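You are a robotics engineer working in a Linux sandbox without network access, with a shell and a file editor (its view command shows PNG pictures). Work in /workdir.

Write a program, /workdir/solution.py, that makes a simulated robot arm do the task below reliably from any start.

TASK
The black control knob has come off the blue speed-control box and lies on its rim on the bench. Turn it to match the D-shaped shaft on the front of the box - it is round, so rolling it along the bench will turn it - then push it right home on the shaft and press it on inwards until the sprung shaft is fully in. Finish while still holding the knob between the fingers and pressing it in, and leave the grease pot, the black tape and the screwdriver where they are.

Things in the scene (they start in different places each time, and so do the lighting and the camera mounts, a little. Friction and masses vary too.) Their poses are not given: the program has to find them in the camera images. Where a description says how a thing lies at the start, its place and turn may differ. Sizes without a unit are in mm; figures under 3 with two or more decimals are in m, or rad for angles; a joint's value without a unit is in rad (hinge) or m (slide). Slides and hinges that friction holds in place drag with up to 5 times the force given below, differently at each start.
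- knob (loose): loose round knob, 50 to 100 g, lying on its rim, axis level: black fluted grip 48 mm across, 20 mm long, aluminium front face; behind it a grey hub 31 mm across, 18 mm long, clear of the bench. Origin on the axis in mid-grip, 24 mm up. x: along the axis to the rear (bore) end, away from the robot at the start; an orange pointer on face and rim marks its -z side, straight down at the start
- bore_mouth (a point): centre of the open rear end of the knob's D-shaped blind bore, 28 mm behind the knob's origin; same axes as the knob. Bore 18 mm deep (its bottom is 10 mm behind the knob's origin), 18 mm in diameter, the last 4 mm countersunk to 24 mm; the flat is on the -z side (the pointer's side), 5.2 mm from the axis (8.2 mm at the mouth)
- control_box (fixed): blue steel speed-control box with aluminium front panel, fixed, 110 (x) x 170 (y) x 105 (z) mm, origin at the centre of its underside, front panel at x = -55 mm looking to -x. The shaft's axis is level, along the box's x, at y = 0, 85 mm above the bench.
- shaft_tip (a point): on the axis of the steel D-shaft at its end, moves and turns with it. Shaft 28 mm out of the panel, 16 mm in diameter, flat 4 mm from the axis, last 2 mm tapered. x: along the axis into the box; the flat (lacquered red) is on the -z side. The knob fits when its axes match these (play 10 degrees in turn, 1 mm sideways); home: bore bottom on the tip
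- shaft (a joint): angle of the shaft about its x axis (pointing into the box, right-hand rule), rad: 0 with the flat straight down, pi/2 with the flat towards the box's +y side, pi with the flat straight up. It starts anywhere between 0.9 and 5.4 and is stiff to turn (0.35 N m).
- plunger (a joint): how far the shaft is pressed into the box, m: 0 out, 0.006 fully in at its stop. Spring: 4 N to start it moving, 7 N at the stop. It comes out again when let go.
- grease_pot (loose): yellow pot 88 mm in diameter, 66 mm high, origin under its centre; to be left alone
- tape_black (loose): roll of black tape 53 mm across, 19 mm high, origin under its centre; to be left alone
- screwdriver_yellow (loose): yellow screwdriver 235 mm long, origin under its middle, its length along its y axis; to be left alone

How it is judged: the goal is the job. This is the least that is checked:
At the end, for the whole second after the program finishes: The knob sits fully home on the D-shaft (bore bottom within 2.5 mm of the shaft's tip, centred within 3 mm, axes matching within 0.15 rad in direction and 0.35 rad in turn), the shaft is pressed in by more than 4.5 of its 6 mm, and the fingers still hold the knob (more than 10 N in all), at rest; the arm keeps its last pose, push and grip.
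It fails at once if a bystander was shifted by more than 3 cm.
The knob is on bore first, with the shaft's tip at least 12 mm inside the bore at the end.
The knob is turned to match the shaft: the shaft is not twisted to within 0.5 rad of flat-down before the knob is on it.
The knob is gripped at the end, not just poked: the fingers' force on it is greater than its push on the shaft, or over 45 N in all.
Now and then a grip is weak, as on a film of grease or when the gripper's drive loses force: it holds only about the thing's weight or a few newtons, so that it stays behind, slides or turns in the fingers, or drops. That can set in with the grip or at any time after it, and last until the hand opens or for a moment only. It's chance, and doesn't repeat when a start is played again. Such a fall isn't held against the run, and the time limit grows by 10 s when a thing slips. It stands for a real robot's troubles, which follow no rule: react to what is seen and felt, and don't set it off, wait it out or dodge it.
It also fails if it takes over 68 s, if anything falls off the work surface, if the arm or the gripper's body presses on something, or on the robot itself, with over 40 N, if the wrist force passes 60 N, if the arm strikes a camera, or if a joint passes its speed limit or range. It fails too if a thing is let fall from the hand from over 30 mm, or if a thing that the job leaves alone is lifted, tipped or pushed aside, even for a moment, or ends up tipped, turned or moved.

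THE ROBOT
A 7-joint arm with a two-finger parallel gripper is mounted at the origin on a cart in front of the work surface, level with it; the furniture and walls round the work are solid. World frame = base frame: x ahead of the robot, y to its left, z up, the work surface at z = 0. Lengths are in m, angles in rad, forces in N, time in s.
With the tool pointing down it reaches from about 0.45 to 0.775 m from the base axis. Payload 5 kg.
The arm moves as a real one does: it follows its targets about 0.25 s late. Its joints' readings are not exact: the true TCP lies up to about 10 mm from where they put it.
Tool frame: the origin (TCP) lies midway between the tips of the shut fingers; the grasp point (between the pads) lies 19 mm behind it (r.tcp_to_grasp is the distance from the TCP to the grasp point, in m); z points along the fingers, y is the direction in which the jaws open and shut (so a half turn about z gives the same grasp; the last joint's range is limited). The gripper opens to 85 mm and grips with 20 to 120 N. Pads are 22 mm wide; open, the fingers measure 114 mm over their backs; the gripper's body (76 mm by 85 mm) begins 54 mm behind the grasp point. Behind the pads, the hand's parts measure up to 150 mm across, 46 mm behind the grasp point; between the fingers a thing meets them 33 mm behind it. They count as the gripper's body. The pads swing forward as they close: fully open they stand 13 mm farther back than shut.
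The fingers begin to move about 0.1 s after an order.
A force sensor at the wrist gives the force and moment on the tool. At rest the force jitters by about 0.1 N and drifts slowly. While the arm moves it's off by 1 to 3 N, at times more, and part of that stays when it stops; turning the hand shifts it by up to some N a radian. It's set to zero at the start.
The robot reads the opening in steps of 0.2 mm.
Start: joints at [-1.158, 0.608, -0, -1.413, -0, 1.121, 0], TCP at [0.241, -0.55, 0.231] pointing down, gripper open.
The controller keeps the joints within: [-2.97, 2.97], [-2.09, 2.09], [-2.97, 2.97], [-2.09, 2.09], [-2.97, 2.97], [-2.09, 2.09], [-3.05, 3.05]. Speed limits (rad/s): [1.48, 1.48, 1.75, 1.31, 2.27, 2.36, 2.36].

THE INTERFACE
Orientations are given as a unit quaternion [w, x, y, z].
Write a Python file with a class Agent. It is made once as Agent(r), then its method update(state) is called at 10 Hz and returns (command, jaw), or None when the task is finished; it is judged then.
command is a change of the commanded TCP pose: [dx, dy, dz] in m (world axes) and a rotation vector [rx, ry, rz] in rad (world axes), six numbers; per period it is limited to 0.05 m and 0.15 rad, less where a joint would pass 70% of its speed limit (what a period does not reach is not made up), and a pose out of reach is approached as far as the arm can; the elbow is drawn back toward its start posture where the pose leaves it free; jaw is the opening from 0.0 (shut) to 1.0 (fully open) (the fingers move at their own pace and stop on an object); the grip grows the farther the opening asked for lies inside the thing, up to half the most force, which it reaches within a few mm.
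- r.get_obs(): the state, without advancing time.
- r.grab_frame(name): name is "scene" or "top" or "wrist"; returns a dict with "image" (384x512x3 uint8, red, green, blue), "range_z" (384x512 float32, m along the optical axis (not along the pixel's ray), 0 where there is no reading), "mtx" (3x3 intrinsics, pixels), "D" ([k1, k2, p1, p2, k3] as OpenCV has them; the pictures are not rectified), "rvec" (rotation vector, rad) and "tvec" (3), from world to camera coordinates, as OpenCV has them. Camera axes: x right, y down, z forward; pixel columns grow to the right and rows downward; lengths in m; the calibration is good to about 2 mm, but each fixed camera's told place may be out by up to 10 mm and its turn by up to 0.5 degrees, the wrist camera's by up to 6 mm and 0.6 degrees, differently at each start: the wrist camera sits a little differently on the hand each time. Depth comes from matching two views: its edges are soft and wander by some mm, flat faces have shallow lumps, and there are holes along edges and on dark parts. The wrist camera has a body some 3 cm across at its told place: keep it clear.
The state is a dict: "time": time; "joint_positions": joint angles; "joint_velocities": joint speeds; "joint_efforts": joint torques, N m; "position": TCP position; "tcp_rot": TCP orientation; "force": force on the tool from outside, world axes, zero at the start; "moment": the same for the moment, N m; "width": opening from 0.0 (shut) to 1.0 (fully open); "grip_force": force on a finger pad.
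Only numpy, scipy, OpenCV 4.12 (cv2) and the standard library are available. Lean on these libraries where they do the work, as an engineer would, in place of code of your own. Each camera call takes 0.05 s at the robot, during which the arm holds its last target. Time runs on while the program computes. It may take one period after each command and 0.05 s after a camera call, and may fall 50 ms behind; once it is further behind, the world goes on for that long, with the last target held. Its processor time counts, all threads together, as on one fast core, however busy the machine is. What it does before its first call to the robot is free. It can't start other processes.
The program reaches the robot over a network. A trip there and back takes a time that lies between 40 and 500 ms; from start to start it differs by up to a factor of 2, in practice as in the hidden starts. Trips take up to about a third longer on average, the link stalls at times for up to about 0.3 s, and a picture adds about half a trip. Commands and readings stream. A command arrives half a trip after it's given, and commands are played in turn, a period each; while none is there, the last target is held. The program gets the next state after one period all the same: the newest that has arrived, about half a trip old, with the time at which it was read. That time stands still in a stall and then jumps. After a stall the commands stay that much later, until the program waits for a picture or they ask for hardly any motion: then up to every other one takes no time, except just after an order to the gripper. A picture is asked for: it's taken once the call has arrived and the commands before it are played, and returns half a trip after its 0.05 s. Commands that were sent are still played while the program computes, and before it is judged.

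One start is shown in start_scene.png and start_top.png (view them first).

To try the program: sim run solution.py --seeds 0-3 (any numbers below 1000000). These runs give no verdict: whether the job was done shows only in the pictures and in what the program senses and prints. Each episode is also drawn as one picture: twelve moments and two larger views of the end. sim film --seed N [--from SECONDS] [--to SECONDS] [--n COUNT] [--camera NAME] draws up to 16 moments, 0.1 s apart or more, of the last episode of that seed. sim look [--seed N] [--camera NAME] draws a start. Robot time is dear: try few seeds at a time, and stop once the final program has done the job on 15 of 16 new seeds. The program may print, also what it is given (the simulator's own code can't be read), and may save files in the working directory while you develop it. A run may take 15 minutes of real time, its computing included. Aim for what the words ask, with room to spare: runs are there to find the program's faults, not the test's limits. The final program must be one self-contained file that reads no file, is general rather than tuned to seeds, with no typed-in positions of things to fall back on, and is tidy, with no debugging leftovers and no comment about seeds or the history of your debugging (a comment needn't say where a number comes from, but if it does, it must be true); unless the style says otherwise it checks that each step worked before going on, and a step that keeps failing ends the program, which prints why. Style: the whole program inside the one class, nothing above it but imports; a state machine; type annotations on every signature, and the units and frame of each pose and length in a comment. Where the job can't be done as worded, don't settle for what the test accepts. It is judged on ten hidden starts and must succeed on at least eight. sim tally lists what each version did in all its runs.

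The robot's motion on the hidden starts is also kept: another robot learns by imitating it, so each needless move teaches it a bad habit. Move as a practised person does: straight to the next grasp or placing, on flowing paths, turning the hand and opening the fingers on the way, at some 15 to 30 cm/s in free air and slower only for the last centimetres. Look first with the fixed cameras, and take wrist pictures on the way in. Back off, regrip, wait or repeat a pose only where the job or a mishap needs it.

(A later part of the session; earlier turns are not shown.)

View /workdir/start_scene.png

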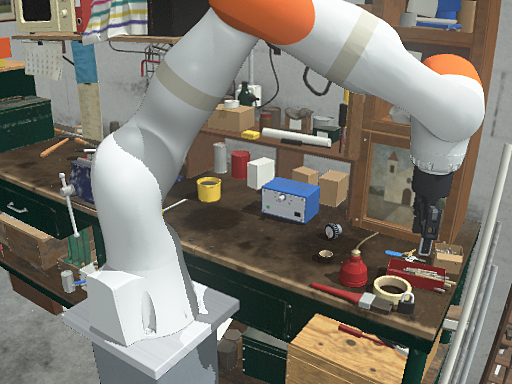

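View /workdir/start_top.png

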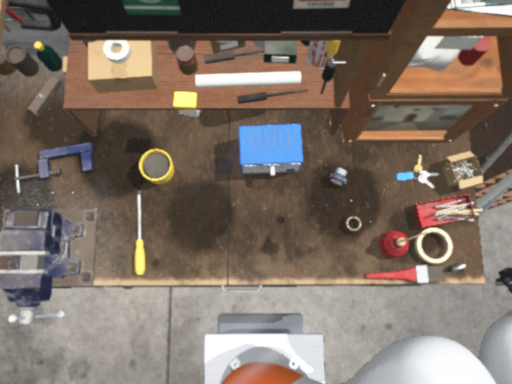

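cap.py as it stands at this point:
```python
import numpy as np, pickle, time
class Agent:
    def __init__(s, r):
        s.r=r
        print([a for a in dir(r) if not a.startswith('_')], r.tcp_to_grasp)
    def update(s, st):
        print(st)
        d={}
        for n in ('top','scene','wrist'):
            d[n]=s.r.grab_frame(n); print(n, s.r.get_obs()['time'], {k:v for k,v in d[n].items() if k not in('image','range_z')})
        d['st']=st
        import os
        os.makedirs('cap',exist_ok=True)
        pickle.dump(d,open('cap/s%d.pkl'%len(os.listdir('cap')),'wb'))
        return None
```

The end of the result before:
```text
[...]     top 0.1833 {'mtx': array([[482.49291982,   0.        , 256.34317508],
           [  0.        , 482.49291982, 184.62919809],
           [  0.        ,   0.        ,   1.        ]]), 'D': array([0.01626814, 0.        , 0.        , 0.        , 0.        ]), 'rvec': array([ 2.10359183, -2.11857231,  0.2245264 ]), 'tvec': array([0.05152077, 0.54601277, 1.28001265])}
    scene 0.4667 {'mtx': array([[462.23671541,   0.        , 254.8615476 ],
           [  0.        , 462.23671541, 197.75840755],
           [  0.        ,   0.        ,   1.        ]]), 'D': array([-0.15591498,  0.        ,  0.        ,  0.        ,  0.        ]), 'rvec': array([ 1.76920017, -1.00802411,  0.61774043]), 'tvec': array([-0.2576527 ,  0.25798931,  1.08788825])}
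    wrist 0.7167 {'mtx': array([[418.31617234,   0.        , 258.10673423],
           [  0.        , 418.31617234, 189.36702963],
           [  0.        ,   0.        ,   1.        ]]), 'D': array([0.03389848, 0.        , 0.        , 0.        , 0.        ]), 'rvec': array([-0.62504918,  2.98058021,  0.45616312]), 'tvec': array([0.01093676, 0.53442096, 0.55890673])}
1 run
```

```bash
cd /workdir; sim run cap.py --seeds 1-5 | grep -v '^  ' ; ls cap pics
```

View /workdir/pics/look_1.png

View /workdir/pics/look_4.png

```text
seed 1: ran (1.83 s)
seed 2: ran (2.12 s)
seed 3: ran (1.96 s)
seed 4: ran (1.91 s)
seed 5: ran (2.0 s)
5 run
cap:
s0.pkl
s1.pkl
s2.pkl
s3.pkl
s4.pkl
s5.pkl

pics:
look_1.png
look_2.png
look_3.png
look_4.png
```

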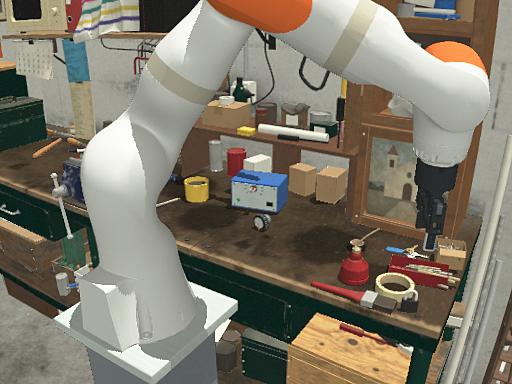

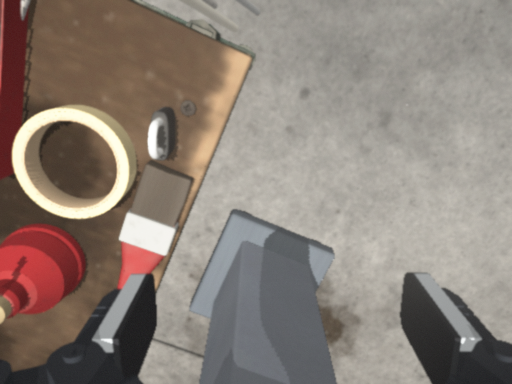

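```bash
cd /workdir; cat > v.py <<'E'
import pickle,cv2,numpy as np
from scipy.spatial.transform import Rotation as R
np.set_printoptions(precision=4,suppress=True)
T=[];S=[]
for i in range(6):
    d=pickle.load(open(f'cap/s{i}.pkl','rb'))
    T.append(cv2.resize(d['top']['image'][90:290,110:410,::-1],None,fx=2.2,fy=2.2,interpolation=cv2.INTER_CUBIC))
    S.append(cv2.resize(d['scene']['image'][140:300,160:400,::-1],None,fx=2.75,fy=2.75,interpolation=cv2.INTER_CUBIC))
    for n in('top','scene','wrist'):
        f=d[n];Rm=R.from_rotvec(f['rvec']).as_matrix();c=-Rm.T@f['tvec']
        print(n,c,Rm[2],f['mtx'][0,0],f['D'][0])
    q=d['st']['tcp_rot'];Rt=R.from_quat(q,scalar_first=True).as_matrix()
    print(Rt.T@(c-d['st']['position']));print(Rt.T@Rm.T)
cv2.imwrite('t.png',np.vstack([np.hstack(T[:3]),np.hstack(T[3:])]))
cv2.imwrite('s.png',np.vstack([np.hstack(S[:3]),np.hstack(S[3:])]))
E
python3 v.py
```

View /workdir/t.png

View /workdir/s.png

```text
top [0.2669 0.0506 1.3658] [ 0.2089 -0.0022 -0.9779] 482.49291982336086 0.016268135778116522
scene [-0.611  -0.7098  0.6628] [ 0.7711  0.4955 -0.3999] 462.23671541019087 -0.15591498092237896
wrist [ 0.2821 -0.6157  0.3735] [-0.1202  0.2739 -0.9542] 418.31617233693413 0.03389848111286486
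[ 0.0771 -0.0114 -0.1421]
[[ 0.0007 -0.9542 -0.2992]
 [ 1.      0.0006  0.0003]
 [-0.0001 -0.2992  0.9542]]
top [0.2618 0.0414 1.3581] [ 0.1853 -0.0041 -0.9827] 482.49291982336086 0.016268135778116522
scene [-0.5931 -0.6902  0.6616] [ 0.772   0.4967 -0.3966] 462.23671541019087 -0.15591498092237896
wrist [ 0.2821 -0.6157  0.3735] [-0.1202  0.2739 -0.9542] 418.31617233693413 0.03389848111286486
[ 0.0771 -0.0114 -0.1422]
[[ 0.0006 -0.9542 -0.299 ]
 [ 1.      0.0006  0.0003]
 [-0.0001 -0.299   0.9542]]
top [0.2663 0.0318 1.3855] [ 0.192   0.0006 -0.9814] 482.49291982336086 0.016268135778116522
scene [-0.6061 -0.6943  0.672 ] [ 0.7655  0.5049 -0.3988] 462.23671541019087 -0.15591498092237896
wrist [ 0.2821 -0.6157  0.3735] [-0.1202  0.2739 -0.9542] 418.31617233693413 0.03389848111286486
[ 0.0771 -0.0114 -0.1422]
[[ 0.0007 -0.9542 -0.2991]
 [ 1.      0.0006  0.0003]
 [-0.0001 -0.2991  0.9542]]
top [0.2516 0.032  1.3915] [ 0.2058  0.0036 -0.9786] 482.49291982336086 0.016268135778116522
scene [-0.617  -0.7069  0.6674] [ 0.7709  0.4944 -0.4017] 462.23671541019087 -0.15591498092237896
wrist [ 0.2821 -0.6157  0.3735] [-0.1202  0.2739 -0.9542] 418.31617233693413 0.03389848111286486
[ 0.0771 -0.0114 -0.1422]
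[[ 0.0006 -0.9542 -0.2991]
 [ 1.      0.0005  0.0003]
 [-0.0001 -0.2991  0.9542]]
top [0.2648 0.039  1.353 ] [ 0.2106 -0.0092 -0.9775] 482.49291982336086 0.016268135778116522
scene [-0.6001 -0.6847  0.6869] [ 0.7664  0.4858 -0.4202] 462.23671541019087 -0.15591498092237896
wrist [ 0.2821 -0.6157  0.3735] [-0.1202  0.2739 -0.9542] 418.31617233693413 0.03389848111286486
[ 0.0771 -0.0114 -0.1422]
[[ 0.0006 -0.9542 -0.2991]
 [ 1.      0.0005  0.0003]
 [-0.0001 -0.2991  0.9542]]
top [0.2405 0.0385 1.3842] [ 0.2166 -0.005  -0.9762] 482.49291982336086 0.016268135778116522
scene [-0.6022 -0.6796  0.6624] [ 0.7795  0.4934 -0.3858] 462.23671541019087 -0.15591498092237896
wrist [ 0.2821 -0.6157  0.3735] [-0.1202  0.2739 -0.9542] 418.31617233693413 0.03389848111286486
[ 0.0771 -0.0114 -0.1422]
[[ 0.0006 -0.9542 -0.2991]
 [ 1.      0.0005  0.0003]
 [-0.0001 -0.2991  0.9542]]
```

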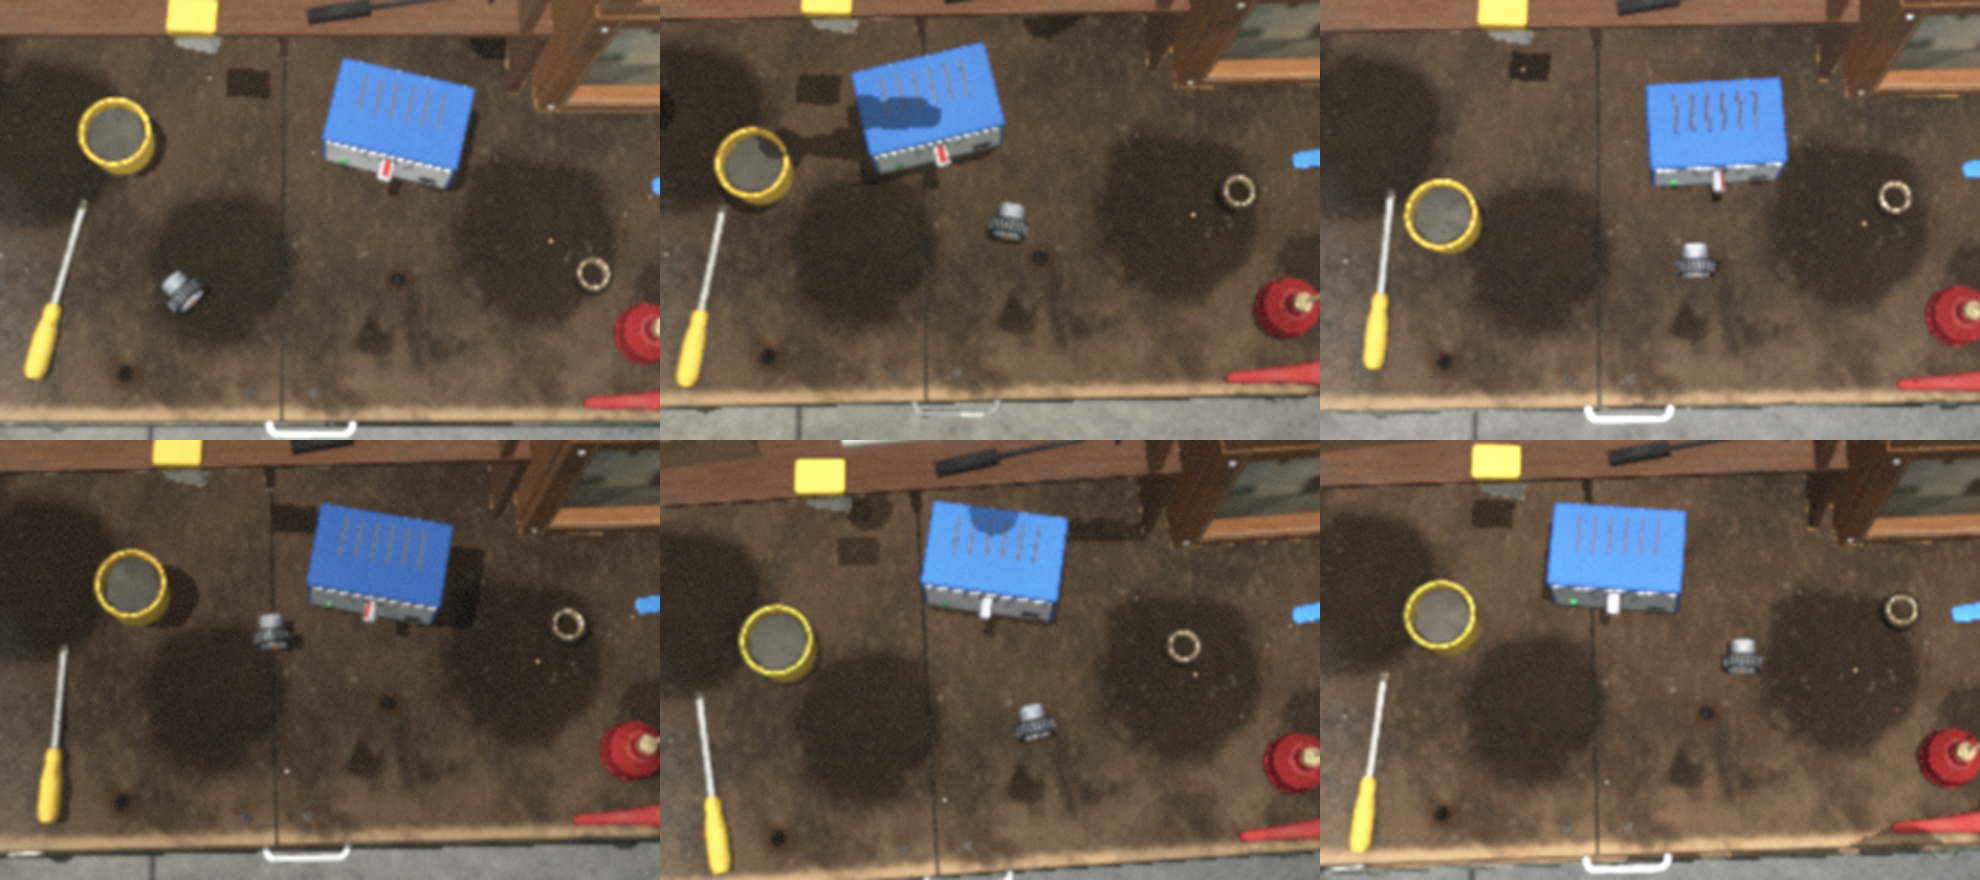

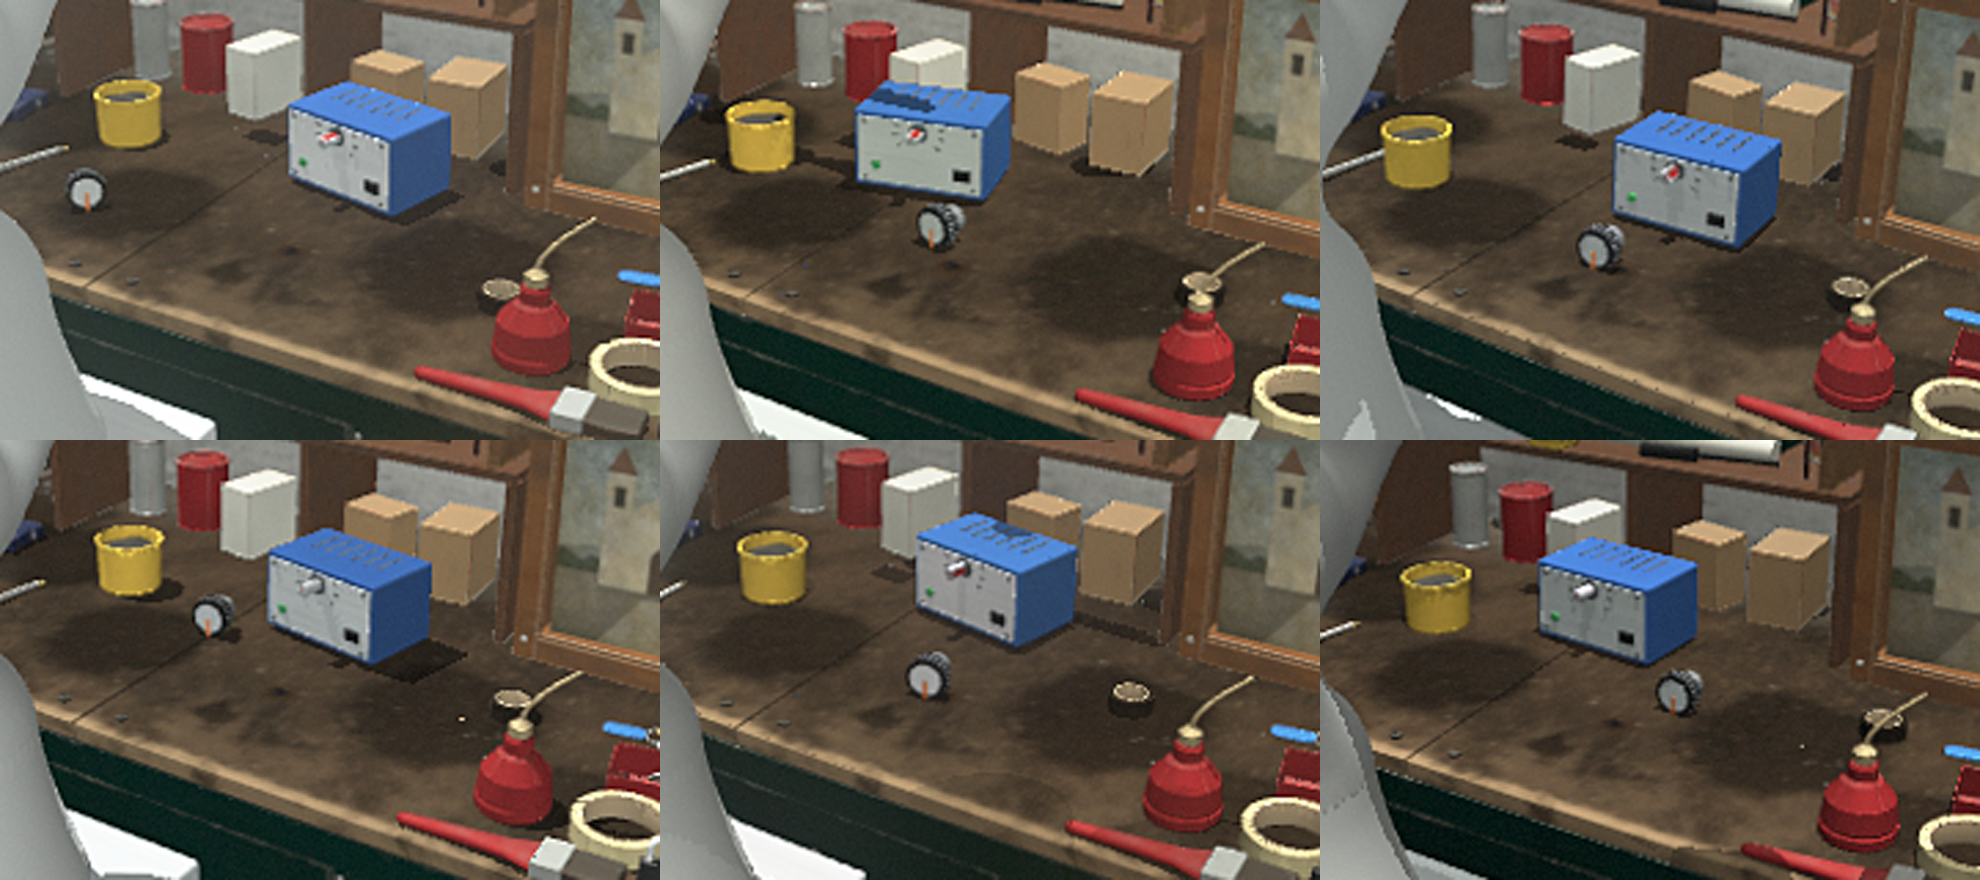

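```bash
cd /workdir; cat > lib.py <<'E'
import pickle,cv2,numpy as np
from scipy.spatial.transform import Rotation as R
np.set_printoptions(precision=4,suppress=True,linewidth=160)
def cloud(f):
    h,w=f['range_z'].shape
    uv=np.stack(np.meshgrid(np.arange(w),np.arange(h)),-1).astype(np.float32).reshape(-1,1,2)
    n=cv2.undistortPoints(uv,f['mtx'],f['D']).reshape(h,w,2)
    pc=np.dstack([n,np.ones((h,w))])*f['range_z'][...,None]
    Rm=R.from_rotvec(f['rvec']).as_matrix()
    return (pc-f['tvec'])@Rm
E
cat > v2.py <<'E'
from lib import *
out=[]
for i in (0,3):
  d=pickle.load(open(f'cap/s{i}.pkl','rb'))
  im=np.zeros((700,1000,3),np.uint8);hm=np.full((700,1000),-1.)
  for n in('scene','top'):
    f=d[n];P=cloud(f)[f['range_z']>0];C=f['image'][f['range_z']>0]
    o=np.argsort(P[:,2]);P=P[o];C=C[o]
    for p,c in zip(P,C):
        u=int(500-p[1]*800);v=int(700-(p[0]-.3)*800)
        if 0<=u<1000 and 0<=v<700 and p[2]>-.05:
            hm[v-1:v+2,u-1:u+2]=np.maximum(hm[v-1:v+2,u-1:u+2],p[2]);im[v-1:v+2,u-1:u+2]=c[::-1]
  h=cv2.applyColorMap(np.clip(hm*400,0,255).astype(np.uint8),cv2.COLORMAP_TURBO)
  for a in(im,h):
    for x in np.arange(.4,1.15,.1): v=int(700-(x-.3)*800);cv2.line(a,(0,v),(1000,v),(200,200,200));cv2.putText(a,'%.1f'%x,(0,v),0,.5,(255,255,255))
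    for y in np.arange(-.6,.61,.1): u=int(500-y*800);cv2.line(a,(u,0),(u,700),(200,200,200));cv2.putText(a,'%.1f'%y,(u,690),0,.5,(255,255,255))
  out.append(np.hstack([im,h]))
cv2.imwrite('t.png',np.vstack(out))
E
python3 v2.py
```

View /workdir/t.png

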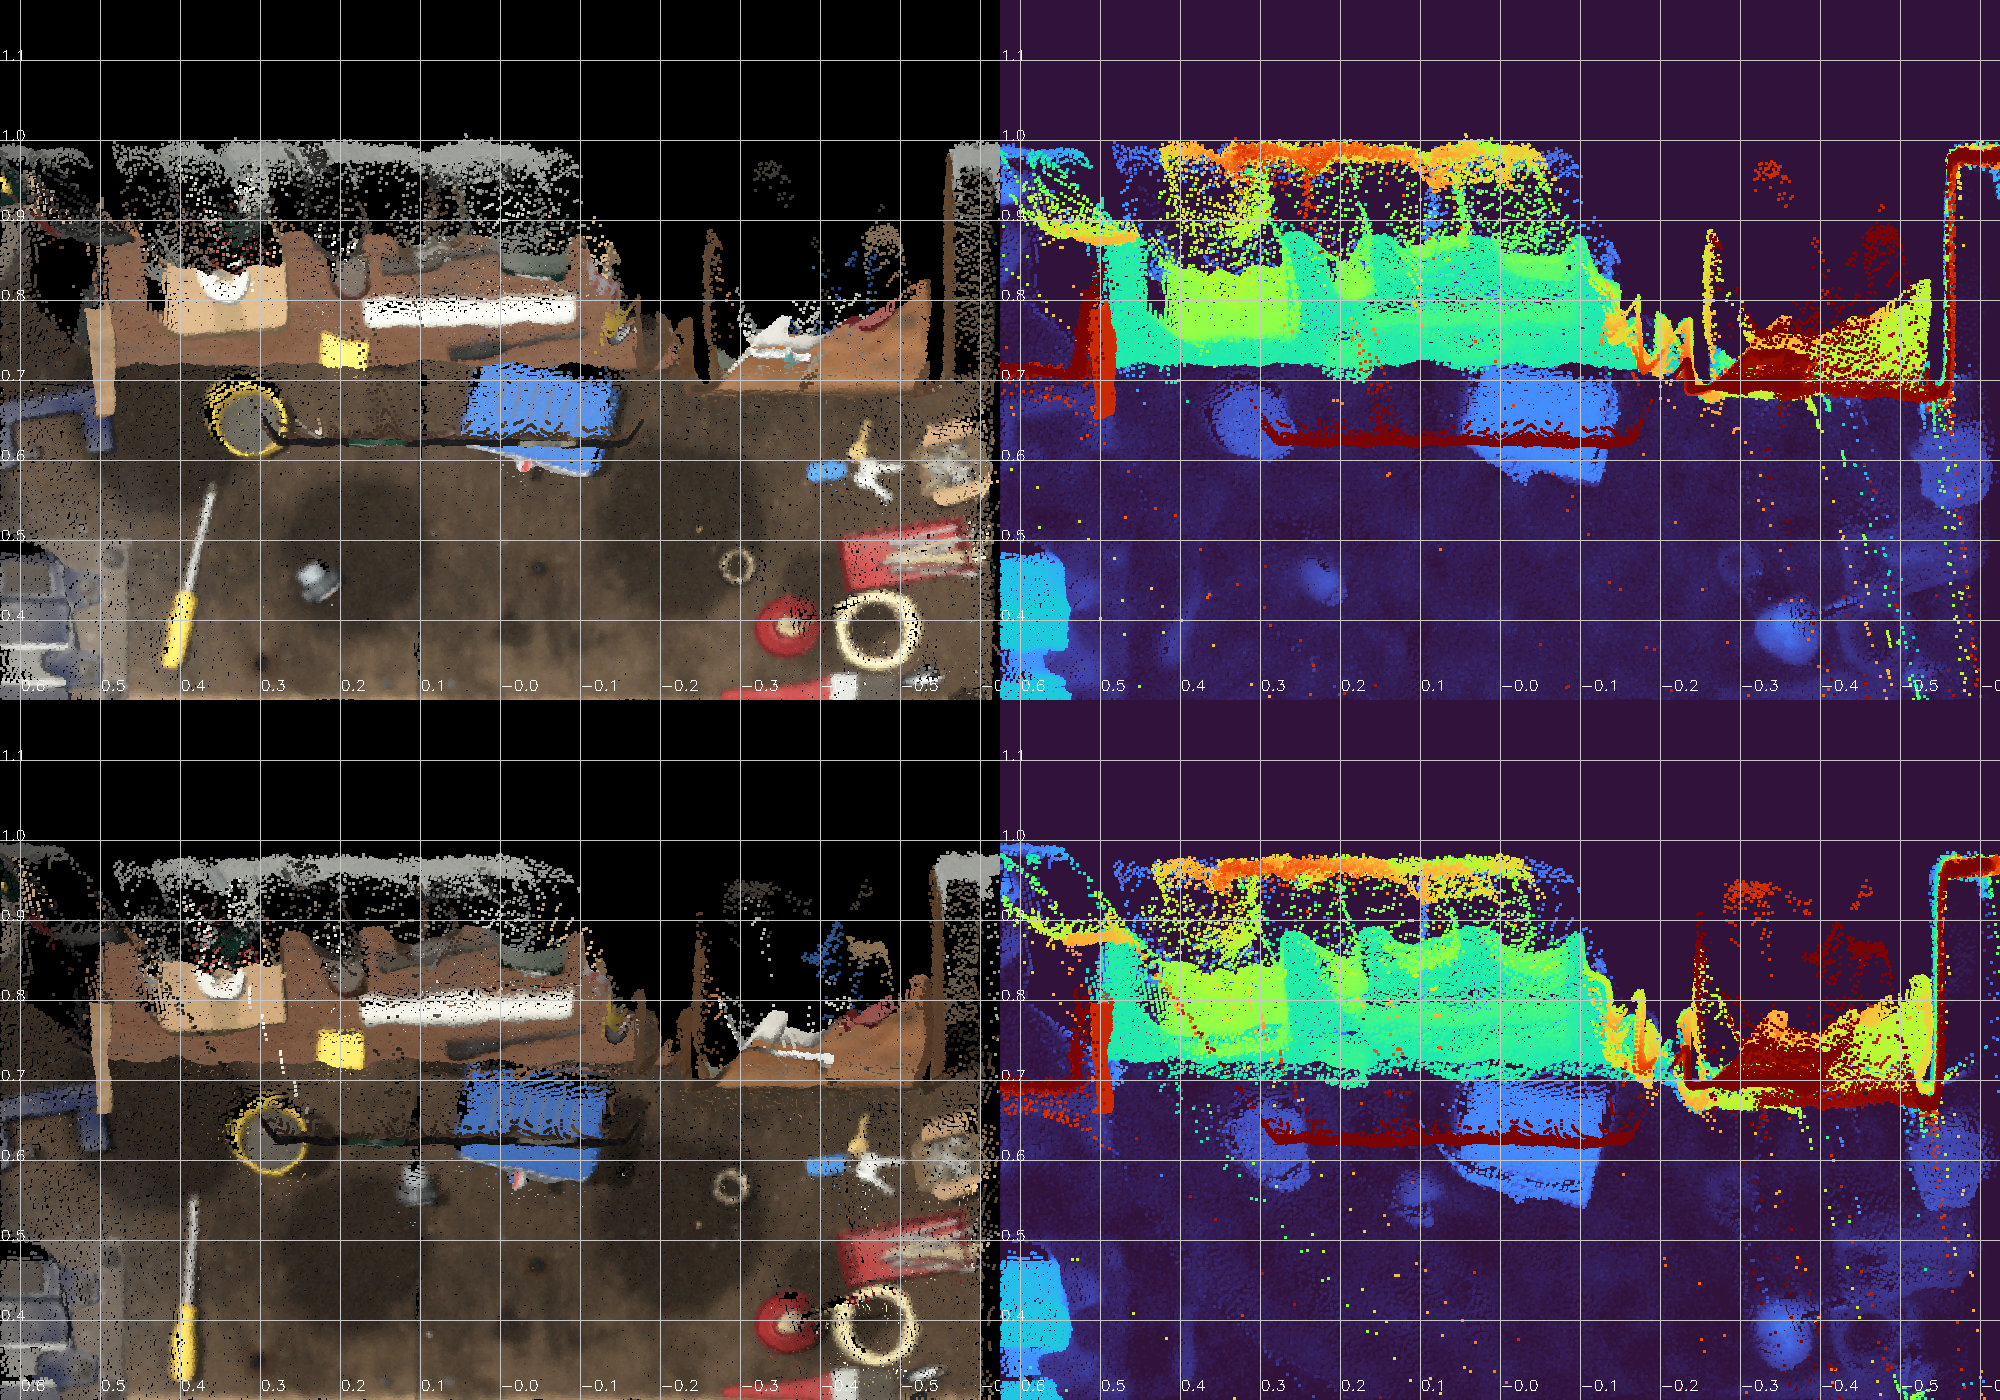

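```bash
cd /workdir; cat > v3.py <<'E'
from lib import *
for i in range(6):
    f=pickle.load(open(f'cap/s{i}.pkl','rb'))['top'];P=cloud(f);im=f['image'].astype(int)
    blue=(im[...,2]>im[...,0]+50)&(abs(P[...,2]-.105)<.02)&(abs(P[...,1])<.3)&(f['range_z']>0)
    Rm=R.from_rotvec(f['rvec']).as_matrix();c=-Rm.T@f['tvec']
    Q=P[blue];Q=c+(Q-c)*((.105-c[2])/(Q[:,2]-c[2]))[:,None]
    print(i,cv2.minAreaRect((Q[:,:2]*1000).astype(np.float32)))
    m=((P[...,2]>.022)&(P[...,2]<.07)&(abs(P[...,1])<.3)&(P[...,0]>.38)&(P[...,0]<.62)&(f['range_z']>0)).astype(np.uint8)
    n,l,s,ce=cv2.connectedComponentsWithStats(m)
    for k in range(1,n):
        if s[k,4]>25: print('   ',s[k,4],P[l==k].mean(0),P[l==k][:,2].max(),im[l==k].mean(0))
E
python3 v3.py
```

```text
0 ((656.3570556640625, -47.06584930419922), (161.86631774902344, 110.5968017578125), 75.72454833984375)
    76 [0.6147 0.287  0.0446] 0.0684417923390029 [163.5789 140.7105  70.5263]
    249 [ 0.5984 -0.0326  0.0462] 0.06995877249093199 [143.1325 144.8193 141.7751]
    265 [0.4497 0.2247 0.0409] 0.06352454742708669 [110.8717 112.2906 111.9396]
1 ((635.710205078125, 100.25190734863281), (110.48929595947266, 163.47854614257812), 10.882720947265625)
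    148 [0.5773 0.1366 0.0468] 0.06999356797775257 [114.5878 118.1351 115.1689]
    117 [0.5918 0.0424 0.0485] 0.06990579735241532 [108.7778 111.8547 108.453 ]
    161 [0.5625 0.2907 0.0445] 0.06219680112089214 [145.2484 125.7143  68.6149]
    148 [0.4951 0.0016 0.0328] 0.047770288133517934 [114.4865 117.5    117.2027]
2 ((623.3069458007812, -58.134300231933594), (111.02574157714844, 167.33424377441406), 3.6066646575927734)
    27 [0.6034 0.0251 0.0449] 0.0693397489567748 [ 87.8148 100.4444 134.9259]
    118 [ 0.57   -0.1082  0.0452] 0.06949560101595519 [119.5763 120.4492 122.7119]
    107 [ 0.5631 -0.0169  0.0455] 0.06983362924012167 [112.8131 118.6262 113.3832]
    559 [0.5246 0.2739 0.0496] 0.06371204511605014 [145.9821 132.9034  94.9642]
    161 [ 0.4579 -0.0318  0.0361] 0.05541046526534874 [133.4969 133.7019 138.5901]
3 ((639.2994384765625, -38.88526916503906), (166.45440673828125, 104.62471771240234), 78.63517761230469)
    279 [0.6005 0.2734 0.0494] 0.06095397159226988 [122.0466 108.8459  71.5986]
    109 [0.5971 0.0199 0.045 ] 0.06827744618143765 [100.0826 106.7523 104.7982]
    100 [ 0.5763 -0.0761  0.047 ] 0.069525700766514 [94.01 95.99 96.11]
    27 [ 0.5688 -0.0273  0.0422] 0.06990464668056716 [107.1111  97.4444  88.7778]
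    186 [0.5605 0.0994 0.038 ] 0.053340028222301494 [92.0269 92.3602 90.8817]
4 ((652.275634765625, 5.67864990234375), (157.32069396972656, 104.6239013671875), 75.81729125976562)
    276 [0.602  0.0047 0.0477] 0.06975064255117269 [118.3261 121.942  128.1993]
    583 [0.5746 0.2732 0.0396] 0.05081484527122865 [127.4837 119.9554  85.3139]
    109 [ 0.4516 -0.034   0.0293] 0.04133147069525495 [119.9358 122.6239 127.578 ]
5 ((654.2958984375, 59.94377136230469), (165.0596160888672, 106.14558410644531), 84.24272918701172)
    237 [0.6055 0.0622 0.0471] 0.06943151973631523 [120.0844 124.5021 126.3502]
    394 [0.5826 0.278  0.0437] 0.0569212810591339 [138.9797 129.4442  96.6472]
    99 [ 0.5222 -0.0993  0.0322] 0.04276463136806796 [120.9495 122.2626 122.5657]
```

```bash
cd /workdir; cat > exbase.py <<'E'
import numpy as np, pickle, os
from scipy.spatial.transform import Rotation as R
np.set_printoptions(precision=4,suppress=True,linewidth=160)
def hand(yaw,pitch=0,roll=0,head=0):
    return R.from_euler('z',head,degrees=True)*R.from_euler('x',roll,degrees=True)*R.from_euler('y',-pitch,degrees=True)*R.from_euler('z',yaw-head,degrees=True)*R.from_euler('x',np.pi)
class Agent:
    def __init__(s,r):
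        s.r=r;s.g=None;s.log=[];s.pics={};s.jaw=1.
    def update(s,st):
        s.st=st
        if s.g is None:
            s.p=st['position'].copy();s.R=R.from_quat(st['tcp_rot'],scalar_first=True);s.g=s.script()
        s.log.append(dict(st,cp=s.p.copy(),cq=s.R.as_quat(scalar_first=True),jaw=s.jaw))
        try: p,Rn=next(s.g)
        except StopIteration:
            pickle.dump((s.log,s.pics),open(s.out,'wb'));return None
        c=np.r_[p-s.p,(Rn*s.R.inv()).as_rotvec()];s.p=p.copy();s.R=Rn
        return c,s.jaw
    def move(s,p,Rn=None,v=.2,w=1.):
        p=np.array(p,float);p0=s.p.copy();R0=s.R;Rn=Rn if Rn is not None else R0
        rv=(Rn*R0.inv()).as_rotvec()
        n=max(3,int(np.ceil(15*max(np.linalg.norm(p-p0)/v,np.linalg.norm(rv)/w))))
        for i in range(1,n+1):
            u=i/n;u=u*u*(3-2*u)
            yield p0+u*(p-p0),R.from_rotvec(u*rv)*R0
    def wait(s,n):
        for i in range(n): yield s.p,s.R
    def pic(s,name,cam='wrist'):
        f=s.r.grab_frame(cam);f['st']=s.r.get_obs();s.pics[name]=f
        st=f['st'];print(name,'t %.2f'%st['time'],'err',(st['position']-s.p)*1000,'q',st['joint_positions'].round(2),'F',st['force'].round(1),'w %.1f'%(st['width']*85),st['grip_force'])
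E
cat exbase.py > ex1.py; cat >> ex1.py <<'E'
    out='ex1.pkl'
    def script(s):
        yield from s.move([.44,-.22,.19],hand(-100,15),v=.28)
        yield from s.move([.48,-.06,.15],hand(-115,15));yield from s.wait(4);s.pic('A')
        yield from s.move([.50,-.06,.16],hand(-140,20));yield from s.wait(4);s.pic('B')
        yield from s.move([.452,-.032,.12],hand(0));yield from s.wait(4);s.pic('hover')
        s.jaw=.8
        yield from s.move([.452,-.032,.07],hand(0));yield from s.wait(4);s.pic('hover2')
        yield from s.move([.52,-.06,.15],hand(0));s.jaw=0.;yield from s.wait(14);s.pic('over')
E
sim run ex1.py --seeds 2
cat > show.py <<'E'
from lib import *
import sys
log,p=pickle.load(open(sys.argv[1],'rb'))
ks=sys.argv[2:] or list(p)
ims=[]
for k in ks:
    im=cv2.resize(p[k]['image'][...,::-1],None,fx=1.3,fy=1.3,interpolation=cv2.INTER_CUBIC);cv2.putText(im,str(k),(5,20),0,.7,(0,255,255),2);ims.append(im)
while len(ims)%3: ims.append(ims[0]*0)
cv2.imwrite('t.png',np.vstack([np.hstack(ims[i:i+3]) for i in range(0,len(ims),3)]))
E
python3 show.py ex1.pkl
```

View /workdir/t.png

```text
seed 2: ran (14.85 s)
  peaks (forces smoothed over 0.04 s; joint_speed as a share of its limit): {'wrist_N': 1.06, 'joint_speed': 0.36}
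  printed:
    A t 4.03 err [-0.1217 -0.3953  0.0765] q [-0.13  0.38 -0.02 -2.08  0.11  0.42  1.76] F [-0.9 -0.9 -0. ] w 85.0 0.0
    B t 5.40 err [ 2.8678 -0.4781  1.6807] q [-0.08  0.37 -0.08 -2.09  0.24  0.35  2.08] F [-1.6 -0.6 -0.2] w 85.0 0.0
    hover t 9.81 err [ 0.1656 -0.0558  0.0296] q [-0.32  0.52  0.31 -1.96 -0.24  0.7   0.13] F [-0.1  1.2  0. ] w 85.0 0.0
    hover2 t 10.85 err [ 0.1818 -0.0412  0.8229] q [-0.25  0.61  0.22 -1.97 -0.23  0.58  0.13] F [0.  0.9 0. ] w 67.9 0.0
    over t 13.48 err [ 0.2058 -0.0391  0.0661] q [-0.22  0.57  0.13 -1.73 -0.1   0.85 -0.04] F [-0.2  0.9  0. ] w 0.0 0.0
seed 2 drawn, picture: /workdir/pics/film_7_2.png
1 run
```

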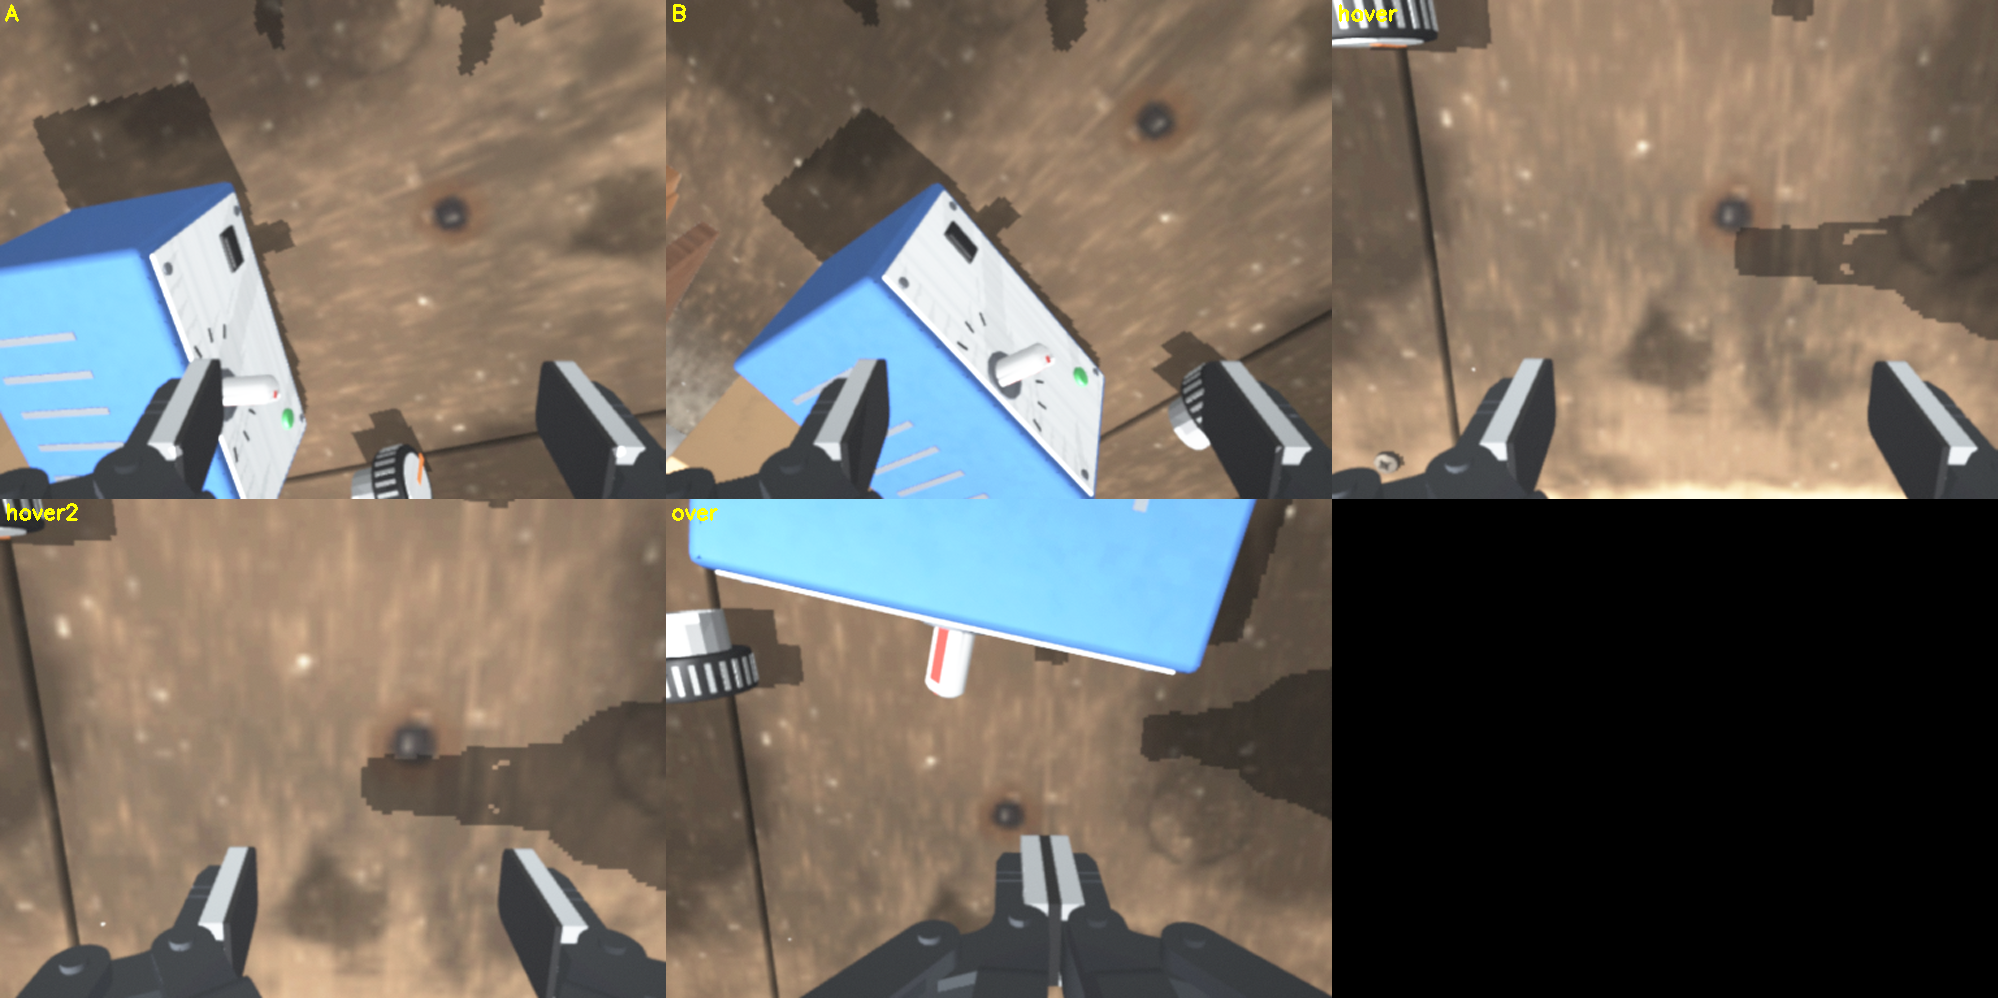

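```bash
cd /workdir; cat > z.py <<'E'
from lib import *
log,p=pickle.load(open('ex1.pkl','rb'))
o=[];o2=[]
for k,(u,v) in dict(A=(195,300),B=(275,280),over=(218,125)).items():
    o.append(cv2.resize(p[k]['image'][v-40:v+40,u-40:u+40,::-1],None,fx=8,fy=8,interpolation=cv2.INTER_NEAREST))
    z=p[k]['range_z'][v-40:v+40,u-40:u+40];m=z[40,40]
    o2.append(cv2.resize(cv2.applyColorMap(np.clip((z-m)*3000+100,0,255).astype(np.uint8),cv2.COLORMAP_TURBO),None,fx=8,fy=8,interpolation=cv2.INTER_NEAREST))
cv2.imwrite('t.png',np.vstack([np.hstack(o),np.hstack(o2)]))
for l in log[:45:2]: print(l['time'],l['cp'],l['position'])
E
python3 z.py
```

View /workdir/t.png

View /workdir/pics/film_7_2.png

```text
0.0 [ 0.2407 -0.5496  0.2313] [ 0.2407 -0.5496  0.2313]
0.1333 [ 0.2458 -0.5412  0.2303] [ 0.2407 -0.5496  0.2313]
0.325 [ 0.2597 -0.5183  0.2274] [ 0.2417 -0.548   0.2311]
0.5333 [ 0.2802 -0.4842  0.2231] [ 0.2482 -0.5374  0.2298]
0.725 [ 0.3055 -0.4425  0.2179] [ 0.2617 -0.5158  0.2271]
0.925 [ 0.3333 -0.3965  0.2121] [ 0.2821 -0.483   0.223 ]
1.1333 [ 0.3616 -0.3497  0.2063] [ 0.3082 -0.4406  0.2176]
1.325 [ 0.3883 -0.3054  0.2007] [ 0.3347 -0.3975  0.2122]
1.525 [ 0.4115 -0.2672  0.1959] [ 0.3626 -0.3516  0.2064]
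1.7083 [ 0.429  -0.2383  0.1923] [ 0.3866 -0.3116  0.2013]
1.9333 [ 0.4387 -0.2222  0.1903] [ 0.4116 -0.2691  0.196 ]
2.1333 [ 0.4407 -0.2173  0.1893] [ 0.4279 -0.2413  0.1926]
2.325 [ 0.4454 -0.1984  0.1846] [ 0.4365 -0.2262  0.1907]
2.5333 [ 0.4532 -0.1672  0.1768] [ 0.4409 -0.2148  0.1885]
2.725 [ 0.4623 -0.1308  0.1677] [ 0.4462 -0.1961  0.1839]
2.925 [ 0.471  -0.0961  0.159 ] [ 0.4537 -0.1673  0.1767]
3.1333 [ 0.4775 -0.0702  0.1525] [ 0.4629 -0.1315  0.1678]
3.3333 [ 0.48 -0.06  0.15] [ 0.471  -0.0987  0.1596]
3.5333 [ 0.48 -0.06  0.15] [ 0.4767 -0.0743  0.1535]
3.7333 [ 0.48 -0.06  0.15] [ 0.4792 -0.0635  0.1508]
4.2167 [ 0.484 -0.06   0.152] [ 0.4799 -0.0601  0.15  ]
4.4167 [ 0.4921 -0.06    0.1561] [ 0.4807 -0.06    0.1504]
4.625 [ 0.4989 -0.06    0.1594] [ 0.4853 -0.0599  0.1526]
```

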